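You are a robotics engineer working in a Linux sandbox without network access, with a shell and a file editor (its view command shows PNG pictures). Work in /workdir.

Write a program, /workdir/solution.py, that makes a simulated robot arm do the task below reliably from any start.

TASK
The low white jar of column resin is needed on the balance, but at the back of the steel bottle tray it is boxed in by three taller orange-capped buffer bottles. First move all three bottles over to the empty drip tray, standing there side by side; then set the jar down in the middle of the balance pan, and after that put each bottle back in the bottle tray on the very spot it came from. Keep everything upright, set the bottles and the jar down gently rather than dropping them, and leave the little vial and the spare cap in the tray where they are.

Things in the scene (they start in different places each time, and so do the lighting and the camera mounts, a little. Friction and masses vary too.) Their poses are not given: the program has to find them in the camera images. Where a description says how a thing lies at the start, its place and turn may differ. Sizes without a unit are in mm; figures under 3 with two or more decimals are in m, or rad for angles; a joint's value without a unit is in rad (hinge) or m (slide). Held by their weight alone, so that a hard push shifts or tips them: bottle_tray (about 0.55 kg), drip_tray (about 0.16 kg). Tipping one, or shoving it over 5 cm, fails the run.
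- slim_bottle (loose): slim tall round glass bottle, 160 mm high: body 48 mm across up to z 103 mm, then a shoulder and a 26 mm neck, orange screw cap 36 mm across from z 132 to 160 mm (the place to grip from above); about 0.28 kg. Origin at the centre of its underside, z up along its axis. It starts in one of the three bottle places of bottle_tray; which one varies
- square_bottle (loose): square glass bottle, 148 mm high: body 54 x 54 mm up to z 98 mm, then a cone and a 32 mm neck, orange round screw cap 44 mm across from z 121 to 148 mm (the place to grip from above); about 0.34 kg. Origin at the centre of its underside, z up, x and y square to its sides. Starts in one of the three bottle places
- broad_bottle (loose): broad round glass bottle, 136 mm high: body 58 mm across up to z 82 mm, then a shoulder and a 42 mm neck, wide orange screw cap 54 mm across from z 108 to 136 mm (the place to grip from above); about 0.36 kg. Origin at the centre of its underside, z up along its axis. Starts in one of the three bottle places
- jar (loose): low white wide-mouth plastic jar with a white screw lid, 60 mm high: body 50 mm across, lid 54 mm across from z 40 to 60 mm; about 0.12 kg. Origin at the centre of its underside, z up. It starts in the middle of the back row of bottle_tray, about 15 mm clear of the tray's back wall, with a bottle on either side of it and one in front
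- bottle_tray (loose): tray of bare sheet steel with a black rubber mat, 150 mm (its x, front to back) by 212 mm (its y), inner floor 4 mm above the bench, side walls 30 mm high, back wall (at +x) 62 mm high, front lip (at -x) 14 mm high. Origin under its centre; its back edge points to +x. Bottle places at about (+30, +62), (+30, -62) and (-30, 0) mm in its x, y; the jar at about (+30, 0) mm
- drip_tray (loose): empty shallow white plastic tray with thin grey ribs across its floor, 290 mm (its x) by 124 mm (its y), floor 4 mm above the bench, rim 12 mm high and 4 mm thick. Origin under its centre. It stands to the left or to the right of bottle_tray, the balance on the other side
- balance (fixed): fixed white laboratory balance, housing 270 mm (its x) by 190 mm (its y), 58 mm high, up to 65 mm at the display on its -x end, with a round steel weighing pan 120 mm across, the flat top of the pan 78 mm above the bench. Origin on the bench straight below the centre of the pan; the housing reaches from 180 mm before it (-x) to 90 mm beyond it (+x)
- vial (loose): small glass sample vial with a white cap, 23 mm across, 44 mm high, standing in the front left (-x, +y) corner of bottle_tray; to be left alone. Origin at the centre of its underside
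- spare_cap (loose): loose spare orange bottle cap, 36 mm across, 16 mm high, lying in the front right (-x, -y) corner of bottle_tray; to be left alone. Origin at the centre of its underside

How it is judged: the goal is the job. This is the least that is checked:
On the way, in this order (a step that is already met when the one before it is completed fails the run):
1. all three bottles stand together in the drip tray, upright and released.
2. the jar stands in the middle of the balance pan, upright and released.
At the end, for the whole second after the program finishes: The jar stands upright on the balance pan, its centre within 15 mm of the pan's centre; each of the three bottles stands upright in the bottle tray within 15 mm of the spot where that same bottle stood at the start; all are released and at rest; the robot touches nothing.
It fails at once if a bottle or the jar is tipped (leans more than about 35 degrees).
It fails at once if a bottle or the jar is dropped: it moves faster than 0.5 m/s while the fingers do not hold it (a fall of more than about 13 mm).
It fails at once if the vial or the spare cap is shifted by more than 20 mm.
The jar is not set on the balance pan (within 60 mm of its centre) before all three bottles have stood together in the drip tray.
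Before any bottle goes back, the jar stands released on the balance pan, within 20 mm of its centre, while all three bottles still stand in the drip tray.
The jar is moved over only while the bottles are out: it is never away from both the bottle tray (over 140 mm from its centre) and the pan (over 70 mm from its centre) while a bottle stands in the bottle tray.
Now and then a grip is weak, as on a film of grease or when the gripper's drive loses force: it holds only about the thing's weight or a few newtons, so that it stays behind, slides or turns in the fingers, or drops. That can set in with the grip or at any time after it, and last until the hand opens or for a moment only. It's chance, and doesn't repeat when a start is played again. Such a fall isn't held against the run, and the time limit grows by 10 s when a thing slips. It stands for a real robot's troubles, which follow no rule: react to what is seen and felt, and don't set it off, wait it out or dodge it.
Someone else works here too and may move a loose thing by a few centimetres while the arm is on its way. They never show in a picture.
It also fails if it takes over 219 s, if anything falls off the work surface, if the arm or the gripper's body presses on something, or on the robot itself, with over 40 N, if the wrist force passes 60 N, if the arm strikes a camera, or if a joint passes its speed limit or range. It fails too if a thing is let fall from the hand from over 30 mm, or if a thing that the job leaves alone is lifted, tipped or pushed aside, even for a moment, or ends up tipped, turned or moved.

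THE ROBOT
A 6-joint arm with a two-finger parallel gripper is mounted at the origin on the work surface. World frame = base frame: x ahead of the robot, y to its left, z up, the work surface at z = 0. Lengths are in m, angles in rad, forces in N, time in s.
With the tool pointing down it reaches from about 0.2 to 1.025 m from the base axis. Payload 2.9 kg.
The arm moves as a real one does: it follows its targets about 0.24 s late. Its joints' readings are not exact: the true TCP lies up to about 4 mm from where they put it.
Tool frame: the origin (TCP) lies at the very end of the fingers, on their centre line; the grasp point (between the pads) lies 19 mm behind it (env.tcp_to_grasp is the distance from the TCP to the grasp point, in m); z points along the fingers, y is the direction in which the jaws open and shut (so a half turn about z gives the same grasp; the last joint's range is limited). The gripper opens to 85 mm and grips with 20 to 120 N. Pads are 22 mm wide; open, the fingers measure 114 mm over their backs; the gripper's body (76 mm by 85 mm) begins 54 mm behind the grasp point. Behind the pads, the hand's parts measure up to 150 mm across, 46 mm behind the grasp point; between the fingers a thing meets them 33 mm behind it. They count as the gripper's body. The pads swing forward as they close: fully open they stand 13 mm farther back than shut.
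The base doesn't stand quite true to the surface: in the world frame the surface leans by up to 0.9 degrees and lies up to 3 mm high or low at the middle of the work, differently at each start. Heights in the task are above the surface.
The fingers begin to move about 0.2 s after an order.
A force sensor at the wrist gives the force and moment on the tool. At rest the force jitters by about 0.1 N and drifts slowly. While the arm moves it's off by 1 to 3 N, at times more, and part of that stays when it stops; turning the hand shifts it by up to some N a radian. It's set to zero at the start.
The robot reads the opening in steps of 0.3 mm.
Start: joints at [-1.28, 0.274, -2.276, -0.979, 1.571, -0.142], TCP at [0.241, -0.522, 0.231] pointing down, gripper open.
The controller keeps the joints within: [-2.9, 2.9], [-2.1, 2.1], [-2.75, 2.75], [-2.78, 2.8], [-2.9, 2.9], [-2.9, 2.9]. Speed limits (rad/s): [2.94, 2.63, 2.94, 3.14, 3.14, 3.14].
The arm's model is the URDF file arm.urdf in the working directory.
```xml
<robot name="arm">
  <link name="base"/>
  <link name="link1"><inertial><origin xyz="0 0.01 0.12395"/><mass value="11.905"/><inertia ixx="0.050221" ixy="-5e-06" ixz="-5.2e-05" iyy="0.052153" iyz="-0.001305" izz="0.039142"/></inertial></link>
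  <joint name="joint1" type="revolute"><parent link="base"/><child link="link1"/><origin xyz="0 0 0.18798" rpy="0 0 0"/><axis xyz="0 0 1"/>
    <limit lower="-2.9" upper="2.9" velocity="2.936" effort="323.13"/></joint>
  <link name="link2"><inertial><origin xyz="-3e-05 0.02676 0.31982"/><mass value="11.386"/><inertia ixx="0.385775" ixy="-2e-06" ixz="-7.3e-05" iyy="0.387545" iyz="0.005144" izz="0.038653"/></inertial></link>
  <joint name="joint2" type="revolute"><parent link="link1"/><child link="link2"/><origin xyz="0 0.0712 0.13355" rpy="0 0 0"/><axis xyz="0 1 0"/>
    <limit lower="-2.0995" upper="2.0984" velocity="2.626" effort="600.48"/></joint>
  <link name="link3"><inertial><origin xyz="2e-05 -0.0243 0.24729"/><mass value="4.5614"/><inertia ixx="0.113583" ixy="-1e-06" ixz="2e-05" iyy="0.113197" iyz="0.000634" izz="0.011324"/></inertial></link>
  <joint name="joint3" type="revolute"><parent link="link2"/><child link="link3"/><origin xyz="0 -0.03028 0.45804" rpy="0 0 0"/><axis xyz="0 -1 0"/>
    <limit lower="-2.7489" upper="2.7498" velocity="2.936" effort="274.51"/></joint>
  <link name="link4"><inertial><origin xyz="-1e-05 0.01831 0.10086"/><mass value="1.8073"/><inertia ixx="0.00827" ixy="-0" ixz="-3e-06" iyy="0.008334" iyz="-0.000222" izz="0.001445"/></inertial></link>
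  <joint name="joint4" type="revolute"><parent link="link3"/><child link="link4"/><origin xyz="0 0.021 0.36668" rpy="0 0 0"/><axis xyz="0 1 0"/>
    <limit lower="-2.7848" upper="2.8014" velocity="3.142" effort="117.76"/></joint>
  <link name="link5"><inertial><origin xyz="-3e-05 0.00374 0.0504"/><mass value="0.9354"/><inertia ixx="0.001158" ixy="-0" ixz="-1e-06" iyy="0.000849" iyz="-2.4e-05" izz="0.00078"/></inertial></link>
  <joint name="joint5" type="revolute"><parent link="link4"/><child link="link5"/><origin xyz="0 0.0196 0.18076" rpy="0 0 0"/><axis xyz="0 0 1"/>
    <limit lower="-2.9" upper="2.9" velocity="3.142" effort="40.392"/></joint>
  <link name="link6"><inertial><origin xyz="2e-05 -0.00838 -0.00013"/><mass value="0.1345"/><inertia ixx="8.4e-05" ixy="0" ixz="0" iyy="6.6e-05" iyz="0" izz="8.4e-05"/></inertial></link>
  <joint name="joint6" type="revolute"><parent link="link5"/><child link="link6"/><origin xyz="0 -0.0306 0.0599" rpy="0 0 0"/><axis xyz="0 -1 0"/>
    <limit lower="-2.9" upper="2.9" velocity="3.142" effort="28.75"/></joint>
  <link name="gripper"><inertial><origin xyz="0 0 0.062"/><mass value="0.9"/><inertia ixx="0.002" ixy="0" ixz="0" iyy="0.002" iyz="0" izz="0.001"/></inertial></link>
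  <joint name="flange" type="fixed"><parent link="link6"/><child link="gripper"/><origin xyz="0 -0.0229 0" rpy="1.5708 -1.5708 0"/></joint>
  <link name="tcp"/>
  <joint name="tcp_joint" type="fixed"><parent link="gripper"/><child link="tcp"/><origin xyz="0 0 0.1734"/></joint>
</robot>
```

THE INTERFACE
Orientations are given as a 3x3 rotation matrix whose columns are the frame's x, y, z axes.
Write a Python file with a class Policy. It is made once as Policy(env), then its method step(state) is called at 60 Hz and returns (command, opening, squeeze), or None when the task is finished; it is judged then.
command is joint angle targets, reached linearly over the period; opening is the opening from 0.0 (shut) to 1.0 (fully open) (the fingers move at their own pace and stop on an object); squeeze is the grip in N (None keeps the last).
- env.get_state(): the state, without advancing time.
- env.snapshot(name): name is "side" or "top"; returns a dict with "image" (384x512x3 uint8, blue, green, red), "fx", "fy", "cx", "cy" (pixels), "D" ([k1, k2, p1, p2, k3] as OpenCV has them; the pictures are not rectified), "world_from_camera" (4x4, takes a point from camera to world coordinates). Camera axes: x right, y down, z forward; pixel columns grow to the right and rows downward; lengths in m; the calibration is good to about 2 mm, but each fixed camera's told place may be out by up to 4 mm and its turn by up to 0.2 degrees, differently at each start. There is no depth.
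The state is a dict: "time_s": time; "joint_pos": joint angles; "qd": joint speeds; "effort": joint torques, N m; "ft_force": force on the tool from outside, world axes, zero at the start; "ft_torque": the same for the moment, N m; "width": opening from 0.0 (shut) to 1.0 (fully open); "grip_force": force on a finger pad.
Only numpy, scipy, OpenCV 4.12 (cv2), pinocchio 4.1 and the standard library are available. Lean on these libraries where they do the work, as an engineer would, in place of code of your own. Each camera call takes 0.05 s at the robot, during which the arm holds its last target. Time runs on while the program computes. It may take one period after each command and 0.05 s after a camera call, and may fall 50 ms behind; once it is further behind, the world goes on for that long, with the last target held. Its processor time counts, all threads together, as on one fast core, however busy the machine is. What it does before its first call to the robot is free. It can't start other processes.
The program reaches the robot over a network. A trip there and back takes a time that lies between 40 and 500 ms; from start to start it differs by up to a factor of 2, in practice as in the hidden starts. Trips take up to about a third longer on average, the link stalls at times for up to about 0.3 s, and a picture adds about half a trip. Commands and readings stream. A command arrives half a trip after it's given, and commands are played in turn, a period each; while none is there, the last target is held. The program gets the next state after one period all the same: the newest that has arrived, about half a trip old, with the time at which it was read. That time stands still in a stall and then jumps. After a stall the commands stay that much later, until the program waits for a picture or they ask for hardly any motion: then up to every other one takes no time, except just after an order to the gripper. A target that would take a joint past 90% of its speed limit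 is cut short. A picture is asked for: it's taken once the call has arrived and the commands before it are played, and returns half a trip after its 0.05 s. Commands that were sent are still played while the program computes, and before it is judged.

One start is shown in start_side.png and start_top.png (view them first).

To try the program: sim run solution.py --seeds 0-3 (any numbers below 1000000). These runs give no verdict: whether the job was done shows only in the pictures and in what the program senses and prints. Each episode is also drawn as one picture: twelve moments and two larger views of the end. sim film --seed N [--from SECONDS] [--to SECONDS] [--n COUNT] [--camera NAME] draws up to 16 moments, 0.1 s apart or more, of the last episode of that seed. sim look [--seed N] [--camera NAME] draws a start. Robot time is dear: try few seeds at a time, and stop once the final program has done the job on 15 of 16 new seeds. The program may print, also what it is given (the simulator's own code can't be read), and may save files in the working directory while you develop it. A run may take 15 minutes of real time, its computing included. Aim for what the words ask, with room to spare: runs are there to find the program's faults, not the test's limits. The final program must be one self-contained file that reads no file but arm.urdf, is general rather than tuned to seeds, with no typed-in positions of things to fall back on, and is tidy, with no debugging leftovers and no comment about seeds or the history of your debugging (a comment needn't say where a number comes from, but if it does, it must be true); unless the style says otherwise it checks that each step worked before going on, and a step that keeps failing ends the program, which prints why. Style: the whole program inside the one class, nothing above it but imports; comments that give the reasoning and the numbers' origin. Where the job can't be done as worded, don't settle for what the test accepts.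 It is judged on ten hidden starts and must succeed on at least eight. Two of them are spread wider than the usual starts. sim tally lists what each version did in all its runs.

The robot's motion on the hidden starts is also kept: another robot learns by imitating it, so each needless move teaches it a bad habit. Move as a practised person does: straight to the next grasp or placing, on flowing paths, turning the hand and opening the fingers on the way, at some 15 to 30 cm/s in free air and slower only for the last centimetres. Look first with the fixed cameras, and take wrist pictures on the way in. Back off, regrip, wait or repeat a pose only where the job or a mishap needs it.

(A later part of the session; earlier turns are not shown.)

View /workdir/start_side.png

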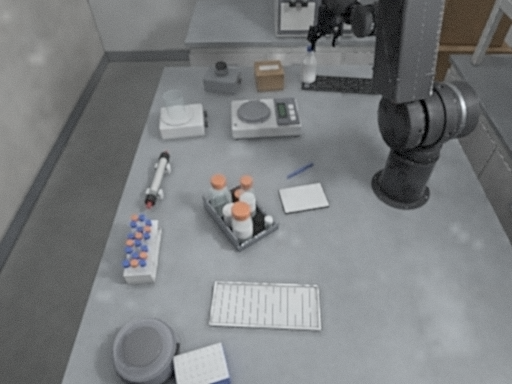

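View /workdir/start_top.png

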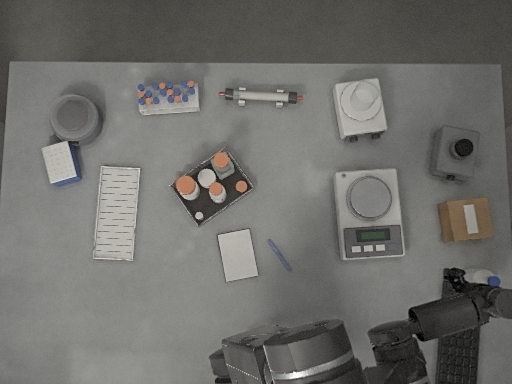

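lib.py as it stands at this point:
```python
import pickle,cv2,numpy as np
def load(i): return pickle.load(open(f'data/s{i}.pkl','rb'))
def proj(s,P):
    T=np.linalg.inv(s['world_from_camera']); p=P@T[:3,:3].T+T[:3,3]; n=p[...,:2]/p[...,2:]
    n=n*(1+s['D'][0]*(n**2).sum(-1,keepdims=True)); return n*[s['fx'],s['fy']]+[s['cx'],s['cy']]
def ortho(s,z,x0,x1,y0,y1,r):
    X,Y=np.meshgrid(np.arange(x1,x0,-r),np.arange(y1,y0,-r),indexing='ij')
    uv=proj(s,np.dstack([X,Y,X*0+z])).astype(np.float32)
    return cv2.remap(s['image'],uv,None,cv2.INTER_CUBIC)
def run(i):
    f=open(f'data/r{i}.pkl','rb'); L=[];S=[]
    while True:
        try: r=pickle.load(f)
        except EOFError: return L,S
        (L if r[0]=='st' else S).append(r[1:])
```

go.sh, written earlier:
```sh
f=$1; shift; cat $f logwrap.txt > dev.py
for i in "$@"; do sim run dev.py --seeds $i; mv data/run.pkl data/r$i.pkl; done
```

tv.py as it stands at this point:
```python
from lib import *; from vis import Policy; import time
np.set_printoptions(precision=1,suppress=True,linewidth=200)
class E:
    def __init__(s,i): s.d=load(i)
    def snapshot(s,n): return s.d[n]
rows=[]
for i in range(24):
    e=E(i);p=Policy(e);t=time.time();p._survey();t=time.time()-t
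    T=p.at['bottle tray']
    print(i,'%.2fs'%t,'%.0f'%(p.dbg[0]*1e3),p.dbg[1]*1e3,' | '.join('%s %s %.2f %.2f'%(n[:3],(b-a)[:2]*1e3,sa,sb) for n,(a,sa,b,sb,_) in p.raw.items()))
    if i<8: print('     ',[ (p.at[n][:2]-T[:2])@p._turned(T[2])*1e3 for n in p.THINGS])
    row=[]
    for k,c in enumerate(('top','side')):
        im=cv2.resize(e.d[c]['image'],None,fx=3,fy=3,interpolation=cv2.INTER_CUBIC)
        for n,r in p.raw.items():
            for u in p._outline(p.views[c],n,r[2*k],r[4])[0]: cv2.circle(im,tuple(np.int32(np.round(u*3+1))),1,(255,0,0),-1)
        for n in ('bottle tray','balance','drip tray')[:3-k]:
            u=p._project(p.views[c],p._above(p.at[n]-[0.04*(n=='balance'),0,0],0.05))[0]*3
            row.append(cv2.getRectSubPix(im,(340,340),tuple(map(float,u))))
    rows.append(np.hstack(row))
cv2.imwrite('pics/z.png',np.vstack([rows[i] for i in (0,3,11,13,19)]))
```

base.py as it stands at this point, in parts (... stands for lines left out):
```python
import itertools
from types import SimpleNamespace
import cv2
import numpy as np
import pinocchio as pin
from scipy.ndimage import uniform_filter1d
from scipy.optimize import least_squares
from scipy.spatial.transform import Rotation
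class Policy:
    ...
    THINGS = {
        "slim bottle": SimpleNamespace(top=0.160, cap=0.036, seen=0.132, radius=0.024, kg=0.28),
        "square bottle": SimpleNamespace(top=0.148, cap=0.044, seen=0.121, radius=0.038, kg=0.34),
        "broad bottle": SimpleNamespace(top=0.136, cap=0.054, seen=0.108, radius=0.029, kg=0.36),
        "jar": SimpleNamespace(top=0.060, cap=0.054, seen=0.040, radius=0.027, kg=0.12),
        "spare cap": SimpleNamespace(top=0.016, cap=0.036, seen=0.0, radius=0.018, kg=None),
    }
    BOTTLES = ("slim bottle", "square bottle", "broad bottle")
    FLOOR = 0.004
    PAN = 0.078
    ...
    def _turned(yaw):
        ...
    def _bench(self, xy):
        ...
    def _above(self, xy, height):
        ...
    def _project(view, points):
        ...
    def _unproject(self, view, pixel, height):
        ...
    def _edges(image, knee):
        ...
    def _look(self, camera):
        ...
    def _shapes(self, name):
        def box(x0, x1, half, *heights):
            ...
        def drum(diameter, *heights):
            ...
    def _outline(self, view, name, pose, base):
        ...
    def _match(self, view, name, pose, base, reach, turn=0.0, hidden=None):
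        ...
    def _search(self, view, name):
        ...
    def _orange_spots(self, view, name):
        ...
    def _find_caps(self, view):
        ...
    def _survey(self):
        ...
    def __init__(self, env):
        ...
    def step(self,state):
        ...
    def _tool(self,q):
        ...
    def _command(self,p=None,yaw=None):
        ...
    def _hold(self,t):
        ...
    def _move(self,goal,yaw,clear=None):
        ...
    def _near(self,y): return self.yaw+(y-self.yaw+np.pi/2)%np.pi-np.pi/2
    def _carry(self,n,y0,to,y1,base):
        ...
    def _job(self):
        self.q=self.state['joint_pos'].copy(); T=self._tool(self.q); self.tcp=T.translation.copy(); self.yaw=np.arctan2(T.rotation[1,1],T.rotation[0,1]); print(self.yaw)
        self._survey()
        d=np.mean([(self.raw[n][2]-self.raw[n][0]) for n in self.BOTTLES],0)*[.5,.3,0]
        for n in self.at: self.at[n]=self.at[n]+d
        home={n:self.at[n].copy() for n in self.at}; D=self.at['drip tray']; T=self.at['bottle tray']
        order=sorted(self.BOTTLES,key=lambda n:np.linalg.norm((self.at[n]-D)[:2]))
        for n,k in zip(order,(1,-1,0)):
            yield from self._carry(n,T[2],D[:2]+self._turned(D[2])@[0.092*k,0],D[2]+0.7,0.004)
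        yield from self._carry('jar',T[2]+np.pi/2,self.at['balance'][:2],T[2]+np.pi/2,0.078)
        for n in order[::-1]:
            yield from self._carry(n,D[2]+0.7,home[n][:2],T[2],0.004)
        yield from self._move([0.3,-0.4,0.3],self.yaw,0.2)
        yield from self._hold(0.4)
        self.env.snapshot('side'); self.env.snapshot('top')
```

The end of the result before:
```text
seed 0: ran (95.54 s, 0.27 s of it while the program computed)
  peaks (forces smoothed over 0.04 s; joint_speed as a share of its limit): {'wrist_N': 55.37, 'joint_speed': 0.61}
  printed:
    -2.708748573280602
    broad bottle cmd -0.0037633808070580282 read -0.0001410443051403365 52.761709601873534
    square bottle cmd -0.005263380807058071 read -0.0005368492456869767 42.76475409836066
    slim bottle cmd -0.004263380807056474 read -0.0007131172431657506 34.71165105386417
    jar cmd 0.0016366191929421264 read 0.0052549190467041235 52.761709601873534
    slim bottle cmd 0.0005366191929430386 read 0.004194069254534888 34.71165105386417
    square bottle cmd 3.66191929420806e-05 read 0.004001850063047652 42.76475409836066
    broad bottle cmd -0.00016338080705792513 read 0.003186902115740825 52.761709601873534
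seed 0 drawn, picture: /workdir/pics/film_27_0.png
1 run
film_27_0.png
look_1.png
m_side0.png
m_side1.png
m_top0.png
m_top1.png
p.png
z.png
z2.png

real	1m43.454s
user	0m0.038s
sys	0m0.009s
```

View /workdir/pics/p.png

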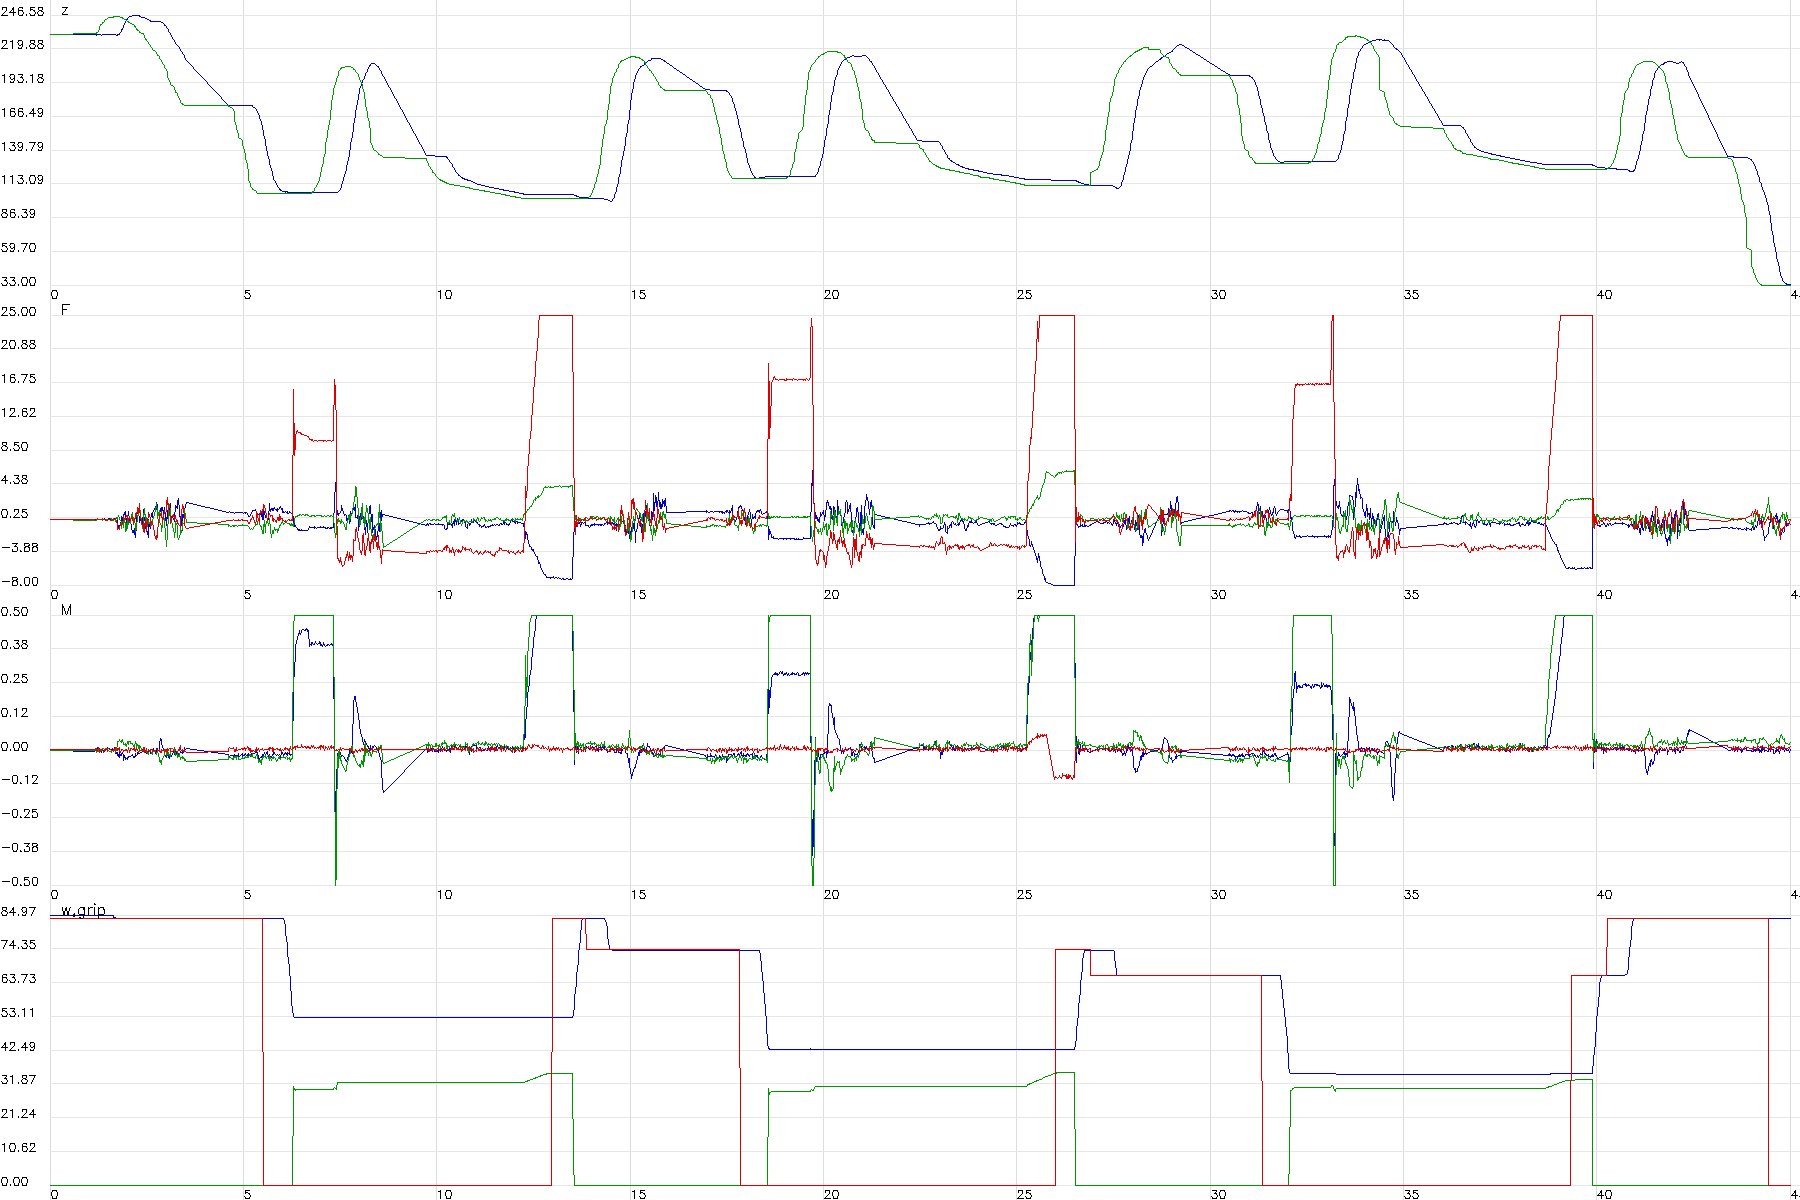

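```bash
cd /workdir; cat >> lib.py <<'E'
import pinocchio as pin
_m=pin.buildModelFromUrdf('arm.urdf');_d=_m.createData()
def fk(q): pin.framesForwardKinematics(_m,_d,q); return _d.oMf[_m.getFrameId('tcp')].translation.copy()
np.set_printoptions(precision=2,suppress=True,linewidth=200)
E
cat > shots.py <<'E'
from lib import *; import sys
L,S=run(sys.argv[1]); T=[]
for n,st,s,at in S:
    u=proj(s,fk(st['joint_pos'])-[0,0,.04]); im=cv2.resize(cv2.getRectSubPix(s['image'],(120,120),tuple(map(float,u))),(300,300),interpolation=cv2.INTER_CUBIC)
    cv2.putText(im,'%.1f'%st['time_s'],(2,14),0,.5,(0,255,255)); T.append(im)
while len(T)%6: T.append(T[0]*0)
cv2.imwrite('pics/z.png',np.vstack([np.hstack(T[i:i+6]) for i in range(0,len(T),6)]))
E
python3 shots.py 0; python3 -c "
from lib import *
L,S=run(0)
idx=[i for i in range(1,len(L)) if L[i][3]=='touch' and L[i-1][3]!='touch']
for i in idx[0],idx[3],idx[4]:
  for l in L[i-12:i+100:4]: print('%.2f'%l[0]['time_s'],l[3],'%.2f'%(l[2][2]*1e3),(fk(l[0]['joint_pos'])-L[i][2])*1e3,l[0]['ft_force'],l[0]['ft_torque'],'%.1f %.1f'%(l[0]['width']*85,l[0]['grip_force']))
  print()
"
```

View /workdir/pics/z.png

View /workdir/pics/film_27_0.png

```text
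12.08 creep 102.34 [0.01 0.01 4.82] [-0.29  0.1  -3.99] [0.   0.01 0.  ] 52.8 32.2
12.16 creep 101.94 [0.   0.02 4.34] [-0.36  0.17 -4.09] [0.01 0.01 0.  ] 52.8 32.2
12.22 creep 101.54 [-0.02  0.01  3.92] [-0.53  0.15 -3.76] [0.01 0.01 0.  ] 52.8 32.2
12.29 touch 101.24 [ 0.07 -0.06  3.62] [-1.6   0.34  1.45] [0.05 0.23 0.01] 52.8 32.4
12.36 touch 101.24 [ 0.26 -0.23  3.59] [-2.16  1.17  5.75] [0.2  0.32 0.  ] 52.8 32.8
12.43 touch 101.24 [ 0.44 -0.37  3.6 ] [-3.27  1.58 10.23] [0.28 0.48 0.01] 52.8 33.1
12.48 touch 101.24 [ 0.54 -0.49  3.53] [-3.69  1.94 13.71] [0.37 0.58 0.02] 52.8 33.3
12.55 touch 101.24 [ 0.75 -0.58  3.53] [-4.24  2.34 17.98] [0.45 0.71 0.02] 52.8 33.6
12.61 touch 101.24 [ 0.88 -0.73  3.5 ] [-4.92  2.84 21.62] [0.53 0.85 0.02] 52.8 33.9
12.68 touch 101.24 [ 1.06 -0.9   3.48] [-5.61  2.9  25.71] [0.62 0.99 0.  ] 52.8 34.3
12.76 touch 101.24 [ 1.24 -1.06  3.42] [-6.49  3.55 31.17] [0.71 1.17 0.01] 52.8 34.7
12.82 touch 101.24 [ 1.39 -1.17  3.41] [-6.8   3.92 34.09] [0.78 1.27 0.01] 52.8 34.9
12.88 touch 101.24 [ 1.44 -1.3   3.41] [-7.09  4.03 35.5 ] [0.79 1.32 0.  ] 52.8 35.0
12.95 touch 101.24 [ 1.48 -1.31  3.39] [-7.16  3.93 35.93] [0.8  1.33 0.01] 52.8 35.0
13.02 open 101.24 [ 1.52 -1.34  3.44] [-6.98  3.93 36.07] [0.81 1.34 0.01] 52.8 35.0
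13.07 open 101.24 [ 1.52 -1.34  3.4 ] [-7.04  4.05 36.2 ] [ 0.82  1.35 -0.  ] 52.8 35.1
13.07 open 101.24 [ 1.52 -1.34  3.4 ] [-7.04  4.05 36.2 ] [ 0.82  1.35 -0.  ] 52.8 35.1
13.13 open 101.24 [ 1.53 -1.31  3.38] [-7.23  4.06 36.42] [0.82 1.35 0.  ] 52.8 35.1
13.22 open 101.24 [ 1.54 -1.35  3.44] [-7.27  3.95 36.41] [0.82 1.37 0.01] 52.8 35.1
13.29 open 101.24 [ 1.51 -1.34  3.38] [-7.28  4.07 36.42] [0.81 1.36 0.  ] 52.8 35.1
13.42 open 101.24 [ 1.54 -1.34  3.42] [-7.29  4.06 36.43] [0.81 1.37 0.  ] 52.8 35.1
13.47 open 101.24 [ 1.56 -1.36  3.45] [-7.26  4.12 36.38] [ 0.81  1.37 -0.  ] 52.8 35.1
13.53 open 101.24 [ 1.48 -1.27  3.3 ] [-1.92  1.42 11.27] [0.24 0.38 0.01] 53.3 6.5
13.61 open 101.24 [ 1.18 -1.01  2.32] [-0.15 -0.15  0.44] [-0.01 -0.01  0.01] 63.3 0.0
13.68 open 101.24 [ 0.93 -0.78  1.47] [-0.45  0.13 -0.25] [0.01 0.03 0.  ] 72.8 0.0
13.74 open 101.24 [ 0.86 -0.73  1.06] [-0.46 -0.01 -0.03] [-0.01  0.01  0.  ] 81.4 0.0
13.81 open 101.24 [ 0.82 -0.71  0.97] [-0.46  0.01 -0.12] [0.   0.01 0.  ] 83.9 0.0
13.88 go 101.59 [ 0.67 -0.6   0.76] [-0.73  0.2  -0.13] [0.01 0.02 0.01] 83.9 0.0

50.73 creep 109.74 [0.24 0.13 5.05] [-0.94  0.14 -0.82] [0.01 0.02 0.01] 52.8 31.6
50.73 creep 109.34 [0.24 0.13 5.05] [-0.94  0.14 -0.82] [0.01 0.02 0.01] 52.8 31.6
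50.87 creep 108.94 [0.1  0.06 4.1 ] [-1.38  0.41 -1.03] [0.   0.03 0.01] 52.8 31.6
50.93 touch 108.64 [0.05 0.04 3.62] [-2.63 -0.91  3.51] [-0.11  0.24  0.01] 52.8 32.1
51.00 touch 108.64 [0.34 0.17 3.58] [-2.76 -1.16  7.77] [-0.12  0.34  0.01] 52.8 32.2
51.08 touch 108.64 [0.55 0.27 3.53] [-4.05 -1.76 13.29] [-0.22  0.56  0.01] 52.8 32.6
51.12 touch 108.64 [0.76 0.33 3.54] [-5.07 -2.2  16.19] [-0.3   0.73  0.01] 52.8 32.7
51.17 touch 108.64 [0.85 0.34 3.5 ] [-5.57 -2.27 18.63] [-0.39  0.86  0.02] 52.8 33.0
51.23 touch 108.64 [1.02 0.43 3.45] [-6.4  -2.48 22.7 ] [-0.52  1.05  0.01] 52.8 33.2
51.33 touch 108.64 [1.3  0.55 3.38] [-7.66 -3.1  29.1 ] [-0.71  1.32  0.01] 52.8 33.7
51.36 touch 108.64 [1.42 0.61 3.4 ] [-7.99 -3.32 31.27] [-0.78  1.42  0.02] 52.8 33.8
51.42 touch 108.64 [1.67 0.68 3.39] [-9.01 -3.63 36.29] [-0.93  1.62  0.01] 52.8 34.2
51.53 touch 108.64 [1.87 0.81 3.31] [-10.08  -4.19  41.74] [-1.1   1.85  0.01] 52.8 34.6
51.60 touch 108.64 [1.98 0.86 3.35] [-10.09  -4.17  42.61] [-1.12  1.89  0.01] 52.8 34.6
51.67 open 108.64 [2.03 0.83 3.32] [-10.2   -4.18  42.84] [-1.14  1.89  0.01] 52.8 34.6
51.71 open 108.64 [2.11 0.85 3.39] [-10.13  -4.25  42.94] [-1.14  1.9   0.01] 52.8 34.6
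51.77 open 108.64 [2.04 0.85 3.32] [-10.84  -4.74  43.48] [-1.22  2.03  0.01] 52.8 34.7
51.83 open 108.64 [2.07 0.85 3.35] [-11.09  -4.74  43.78] [-1.25  2.08  0.02] 52.8 34.7
51.88 open 108.64 [2.06 0.86 3.33] [-11.28  -4.83  43.83] [-1.26  2.1   0.01] 52.8 34.7
51.98 open 108.64 [2.03 0.89 3.3 ] [-11.49  -4.95  43.97] [-1.28  2.14  0.01] 52.8 34.7
52.05 open 108.64 [2.03 0.87 3.32] [-11.6   -4.98  43.94] [-1.28  2.14  0.01] 52.8 34.7
52.12 open 108.64 [1.82 0.79 3.02] [-0.98  0.78 -0.93] [ 0.03  0.02 -0.01] 54.2 0.0
52.19 open 108.64 [1.5  0.63 2.25] [-0.48  0.21  0.62] [ 0.01 -0.01  0.01] 63.3 0.0
52.26 open 108.64 [1.11 0.5  1.41] [-1.09  0.05 -0.45] [-0.01  0.04  0.  ] 72.5 0.0
52.33 open 108.64 [0.99 0.44 1.03] [-1.17 -0.23 -0.33] [-0.01  0.03 -0.  ] 81.4 0.0
52.39 open 108.64 [0.93 0.41 0.91] [-0.91 -0.13  0.17] [-0.01  0.03  0.01] 83.9 0.0
52.43 open 108.64 [0.74 0.31 0.67] [-1.24 -0.4   0.28] [-0.    0.04  0.01] 83.9 0.0
52.50 go 109.14 [0.5  0.22 0.39] [-0.9  -0.39 -0.09] [-0.    0.03  0.  ] 83.9 0.0

64.26 creep 130.64 [ 0.02 -0.    4.79] [ 0.52 -0.6  -3.37] [-0.02 -0.03  0.01] 34.7 30.3
64.32 creep 130.24 [ 0.01 -0.    4.43] [ 0.53 -0.74 -3.14] [-0.03 -0.04 -0.  ] 34.7 30.3
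64.38 creep 129.84 [ 0.05 -0.    4.1 ] [ 0.55 -0.61 -2.96] [-0.02 -0.04  0.  ] 34.7 30.3
64.47 touch 129.54 [ 0.16 -0.04  3.66] [-0.31 -0.43  3.48] [ 0.06  0.21 -0.  ] 34.7 30.8
64.54 touch 129.54 [ 0.42 -0.11  3.63] [-0.97 -0.04  8.12] [0.1  0.34 0.01] 34.7 31.2
64.56 touch 129.54 [ 0.52 -0.1   3.65] [-1.11  0.14  9.46] [ 0.11  0.39 -0.  ] 34.7 31.3
64.62 touch 129.54 [ 0.73 -0.2   3.58] [-1.68 -0.18 12.83] [0.15 0.52 0.02] 34.7 31.6
64.74 touch 129.54 [ 1.18 -0.23  3.53] [-2.56  0.36 19.99] [0.24 0.8  0.01] 34.7 32.2
64.82 touch 129.54 [ 1.47 -0.33  3.46] [-3.35  0.21 24.97] [0.3  0.99 0.02] 34.7 32.6
64.88 touch 129.54 [ 1.75 -0.41  3.47] [-4.14  0.53 29.04] [0.34 1.17 0.02] 34.7 33.0
64.92 touch 129.54 [ 1.83 -0.39  3.42] [-4.62  0.46 31.5 ] [0.37 1.26 0.01] 34.7 33.2
64.98 touch 129.54 [ 2.08 -0.49  3.4 ] [-5.2   0.66 35.2 ] [0.41 1.4  0.02] 34.7 33.5
65.08 touch 129.54 [ 2.26 -0.5   3.43] [-5.57  0.53 37.53] [0.43 1.5  0.02] 34.7 33.7
65.14 touch 129.54 [ 2.29 -0.54  3.41] [-5.51  0.52 37.79] [0.44 1.5  0.02] 34.7 33.7
65.21 open 129.54 [ 2.33 -0.56  3.39] [-5.63  0.57 37.83] [0.44 1.5  0.02] 34.7 33.7
65.28 open 129.54 [ 2.37 -0.55  3.41] [-5.7   0.56 38.02] [0.45 1.54 0.03] 34.7 33.7
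65.35 open 129.54 [ 2.33 -0.56  3.36] [-5.72  0.65 38.18] [0.47 1.55 0.02] 34.7 33.7
65.37 open 129.54 [ 2.37 -0.55  3.41] [-5.69  0.62 38.12] [0.46 1.56 0.03] 34.7 33.8
65.43 open 129.54 [ 2.34 -0.56  3.37] [-5.76  0.74 38.13] [0.47 1.57 0.03] 34.7 33.8
65.55 open 129.54 [ 2.36 -0.56  3.39] [-5.76  0.74 38.24] [0.47 1.58 0.02] 34.7 33.8
65.57 open 129.54 [ 2.38 -0.56  3.41] [-5.81  0.71 38.3 ] [0.47 1.58 0.02] 34.7 33.8
65.57 open 129.54 [ 2.38 -0.56  3.41] [-5.81  0.71 38.3 ] [0.47 1.58 0.02] 34.7 33.8
65.73 open 129.54 [ 1.75 -0.44  2.5 ] [ 0.3  -0.31 -1.07] [-0.02  0.03  0.  ] 43.0 0.0
65.80 open 129.54 [ 1.34 -0.36  1.65] [ 1.41 -0.69  0.74] [-0.02 -0.03  0.01] 52.8 0.0
65.88 open 129.54 [ 1.07 -0.23  1.08] [ 1.2  -0.81  0.22] [-0.03 -0.04 -0.  ] 63.9 0.0
65.94 open 129.54 [ 1.05 -0.27  0.99] [ 1.02 -0.8  -0.01] [-0.03 -0.03  0.01] 66.1 0.0
66.02 open 129.54 [ 0.72 -0.17  0.65] [ 1.07 -0.87 -0.02] [-0.02 -0.04 -0.01] 66.1 0.0
66.09 go 129.92 [ 0.46 -0.12  0.33] [ 1.08 -0.83  0.01] [-0.02 -0.03 -0.  ] 66.1 0.0
```

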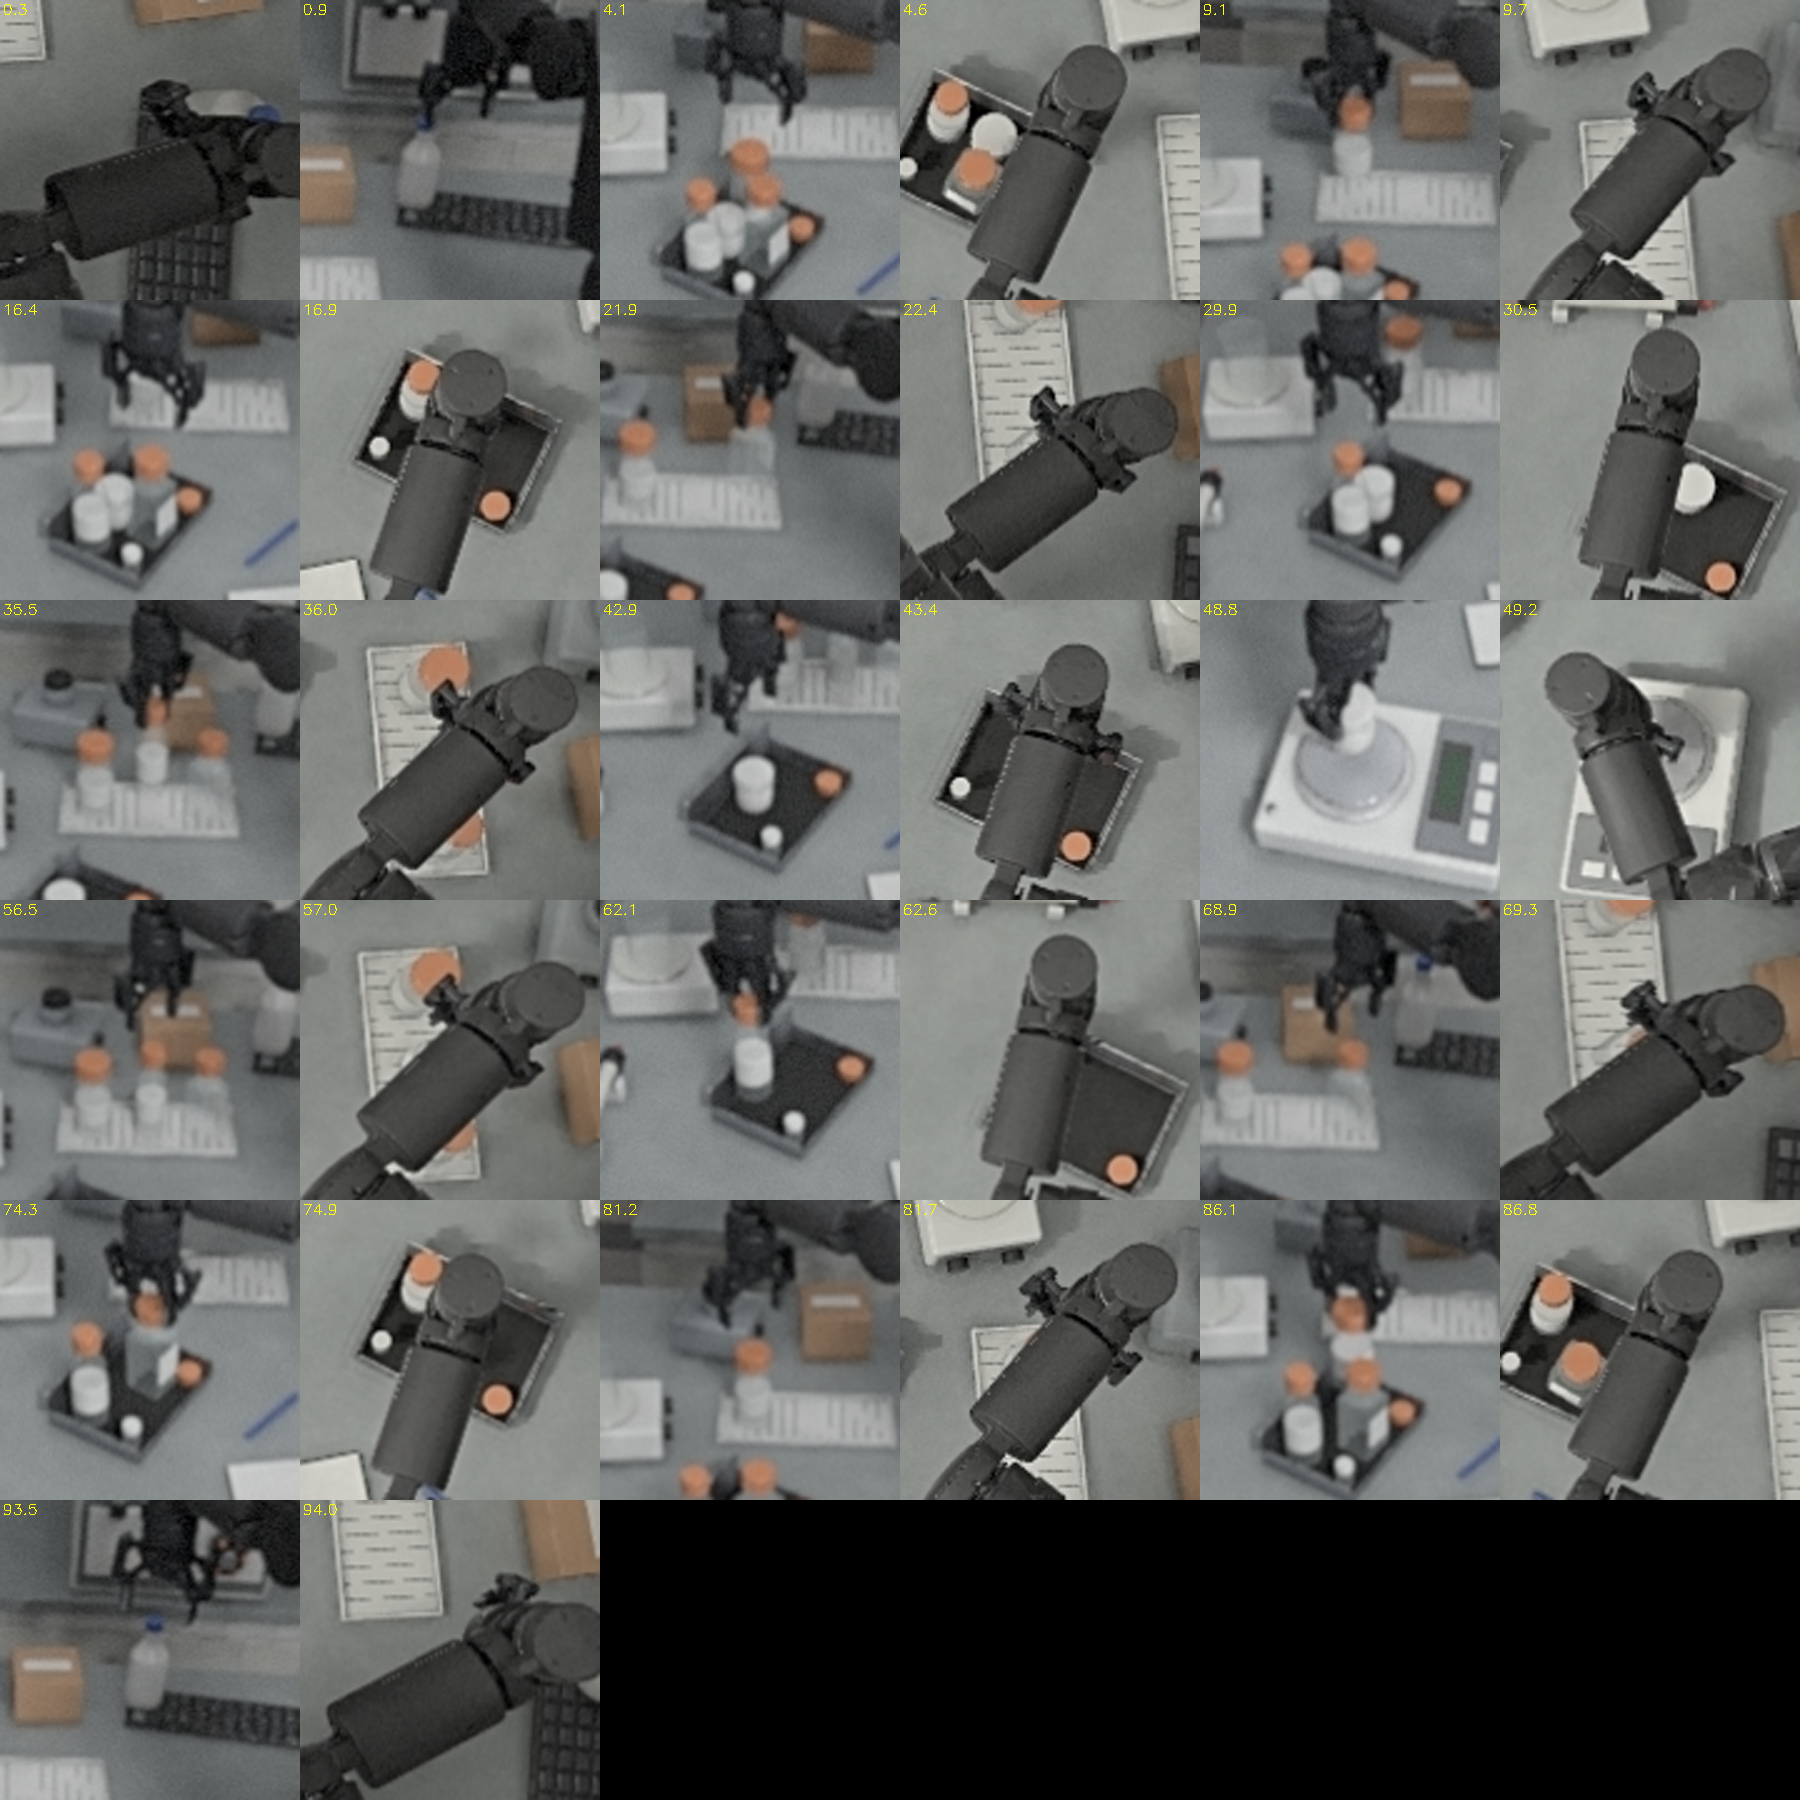

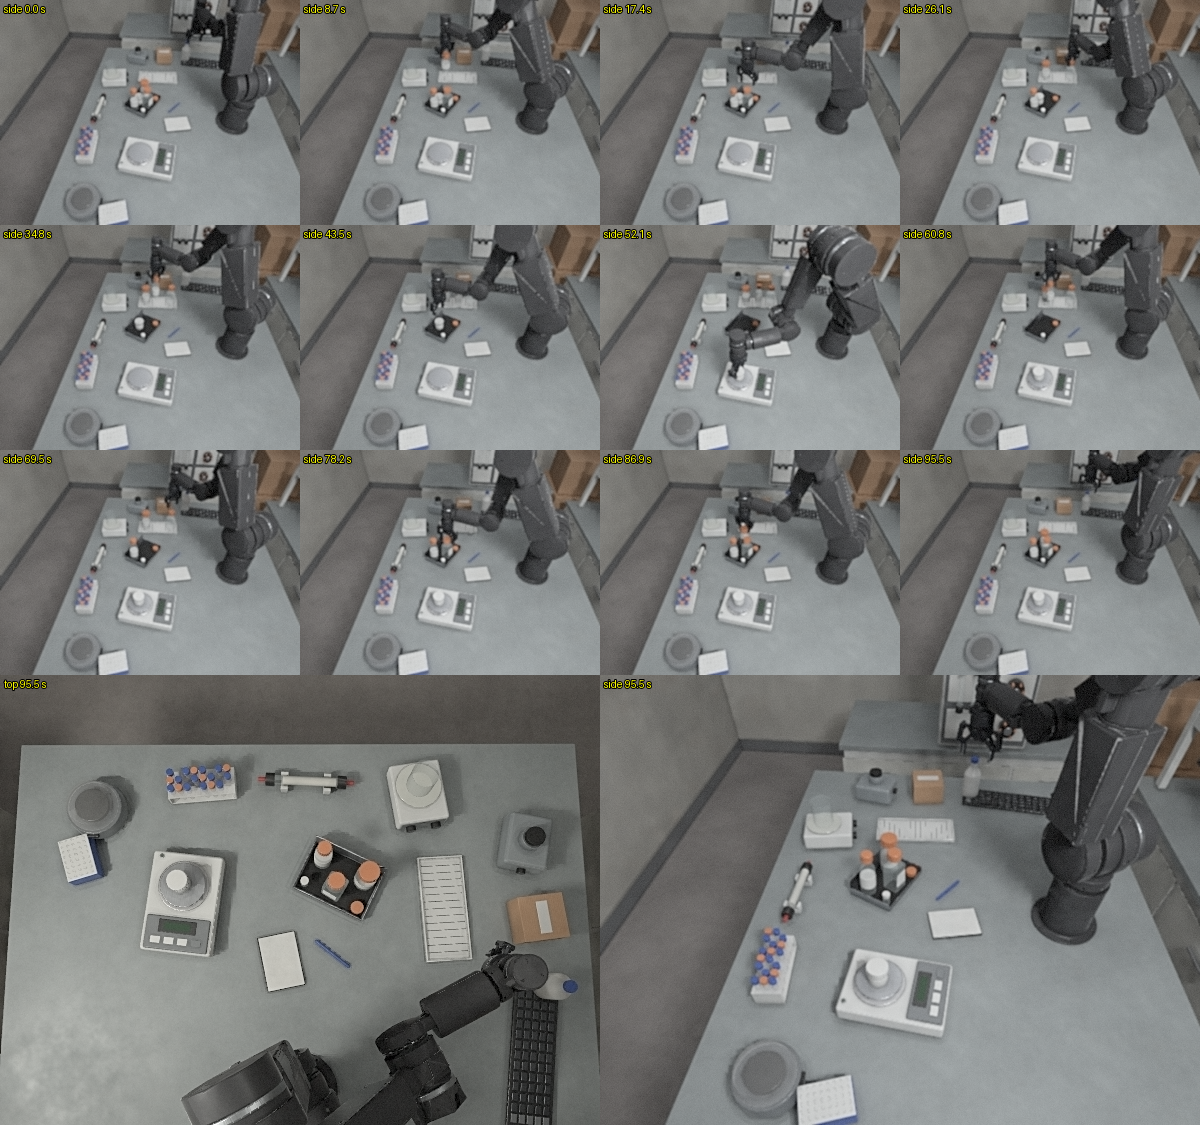

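```bash
cd /workdir; python3 - <<'E'
s=open('base.py').read()
s=s[:s.index("        for n,k in zip(order")]
s+='''        self.squeeze=20
        for n,deps in (('slim bottle',(0.035,0.028,0.020)),('square bottle',(0.035,0.031,0.025,0.015))):
          th=self.THINGS[n]; xy=self.at[n][:2]; self.opening=th.cap+0.03
          yield from self._move([*xy,0.19],self._near(T[2]),0.19)
          for dep in deps:
            z=0.004+th.top-dep
            yield from self._move([*xy,z],self.yaw)
            self.opening=0
            yield from self._hold(1.0)
            zg=self._tool(self.state['joint_pos']).translation[2]; f=self.state['ft_force'][2]; g=self.state['grip_force']
            yield from self._move([*xy,z+0.02],self.yaw)
            yield from self._move([*xy,z+0.004],self.yaw)
            F=[];G=[]
            while 1:
                yield self._command(self.tcp-[0,0,0.003/60]); F.append(self.state['ft_force'][2]);G.append(self.state['grip_force'])
                if len(F)>30 and F[-1]-np.median(F[-30:-10])>2: break
            zt=self._tool(self.state['joint_pos']).translation[2]; w=self.state['width']*85;G=G[-25:-8]
            if dep==0.020:
                for k in range(130):
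                    yield self._command(self.tcp-[0,0,0.002/60]); F.append(self.state['ft_force'][2])
                    if F[-1]>40: break
                print(np.round(F[-130::6]))
            self.opening=th.cap+0.03
            for k in range(45):
                yield self._command([*xy,zt]); F.append(self.state['ft_force'][2])
            print(n,dep,'grip z %.2f touch z %.2f closeF %.1f g %.2f held g %.2f+-%.2f w %.1f peak %.1f'%((zg-z)*1e3,(zt-z)*1e3,f,g,np.mean(G),np.std(G),w,max(F)))
'''
open('exp.py','w').write(s)
E
bash go.sh exp.py 1; cat > ev.py <<'E'
from lib import *; from base import Policy; import sys
class E:
    def snapshot(s,n): return s.d[n]
L,S=run(0); e=E(); e.d={S[0][0]:S[0][2],S[1][0]:S[1][2]}; p=Policy(e); p._survey()
e.d={s[0]:s[2] for s in S[-2:]}; v=p._look('top')
for n in p.BOTTLES: print(n,(p._match(v,n,p.at[n],.004,.02)[0]-p.at[n])*1e3)
print((p._match(v,'jar',p.at['balance'],.078,.02)[0]-p.at['balance'])*1e3)
im=S[18][2]['image'].astype(float); b,g,r=cv2.split(im[50:190,200:340])
cv2.imwrite('pics/z.png',cv2.resize(np.hstack([(r-b)*2+30,(r-g)*3+30,(r-1.5*g+.5*b)*4+30]),None,fx=4,fy=4))
E
python3 ev.py
```

View /workdir/pics/z.png

```text
seed 1: ran (42.77 s, 0.28 s of it while the program computed)
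  peaks (forces smoothed over 0.04 s; joint_speed as a share of its limit): {'wrist_N': 36.53, 'joint_speed': 0.23}
  printed:
    -2.7088197125889173
    slim bottle 0.035 grip z 1.76 touch z 1.89 closeF 9.9 g 20.11 held g 20.31+-0.00 w 35.0 peak 11.5
    slim bottle 0.028 grip z -0.40 touch z -0.26 closeF 4.3 g 19.84 held g 20.27+-0.00 w 35.0 peak 10.6
    [-0.  3.  7. 10. 13. 15. 17. 10. 15. 17. 20. 21. 24. 25. 27. 24. 26. 27.
     29. 31. 33. 35.]
    slim bottle 0.02 grip z -1.09 touch z -0.93 closeF 5.8 g 19.34 held g 20.26+-0.00 w 34.7 peak 36.9
    square bottle 0.035 grip z 1.68 touch z 1.76 closeF 9.7 g 20.02 held g 20.78+-0.00 w 43.0 peak 11.3
    square bottle 0.031 grip z -0.55 touch z -0.63 closeF -3.0 g 20.75 held g 20.78+-0.00 w 43.0 peak 11.8
    square bottle 0.025 grip z -0.59 touch z -0.46 closeF 2.8 g 20.01 held g 20.77+-0.00 w 42.8 peak 10.7
    square bottle 0.015 grip z -1.13 touch z -0.87 closeF 6.3 g 19.46 held g 20.76+-0.00 w 42.5 peak 14.5
seed 1 drawn, picture: /workdir/pics/film_28_1.png
1 run
slim bottle [2.6 0.  0. ]
square bottle [ 2.  -1.3  0. ]
broad bottle [ 0. -1.  0.]
[5.  4.3 0. ]
[ WARN:0@0.616] global loadsave.cpp:1063 imwrite_ Unsupported depth image for selected encoder is fallbacked to CV_8U.
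```

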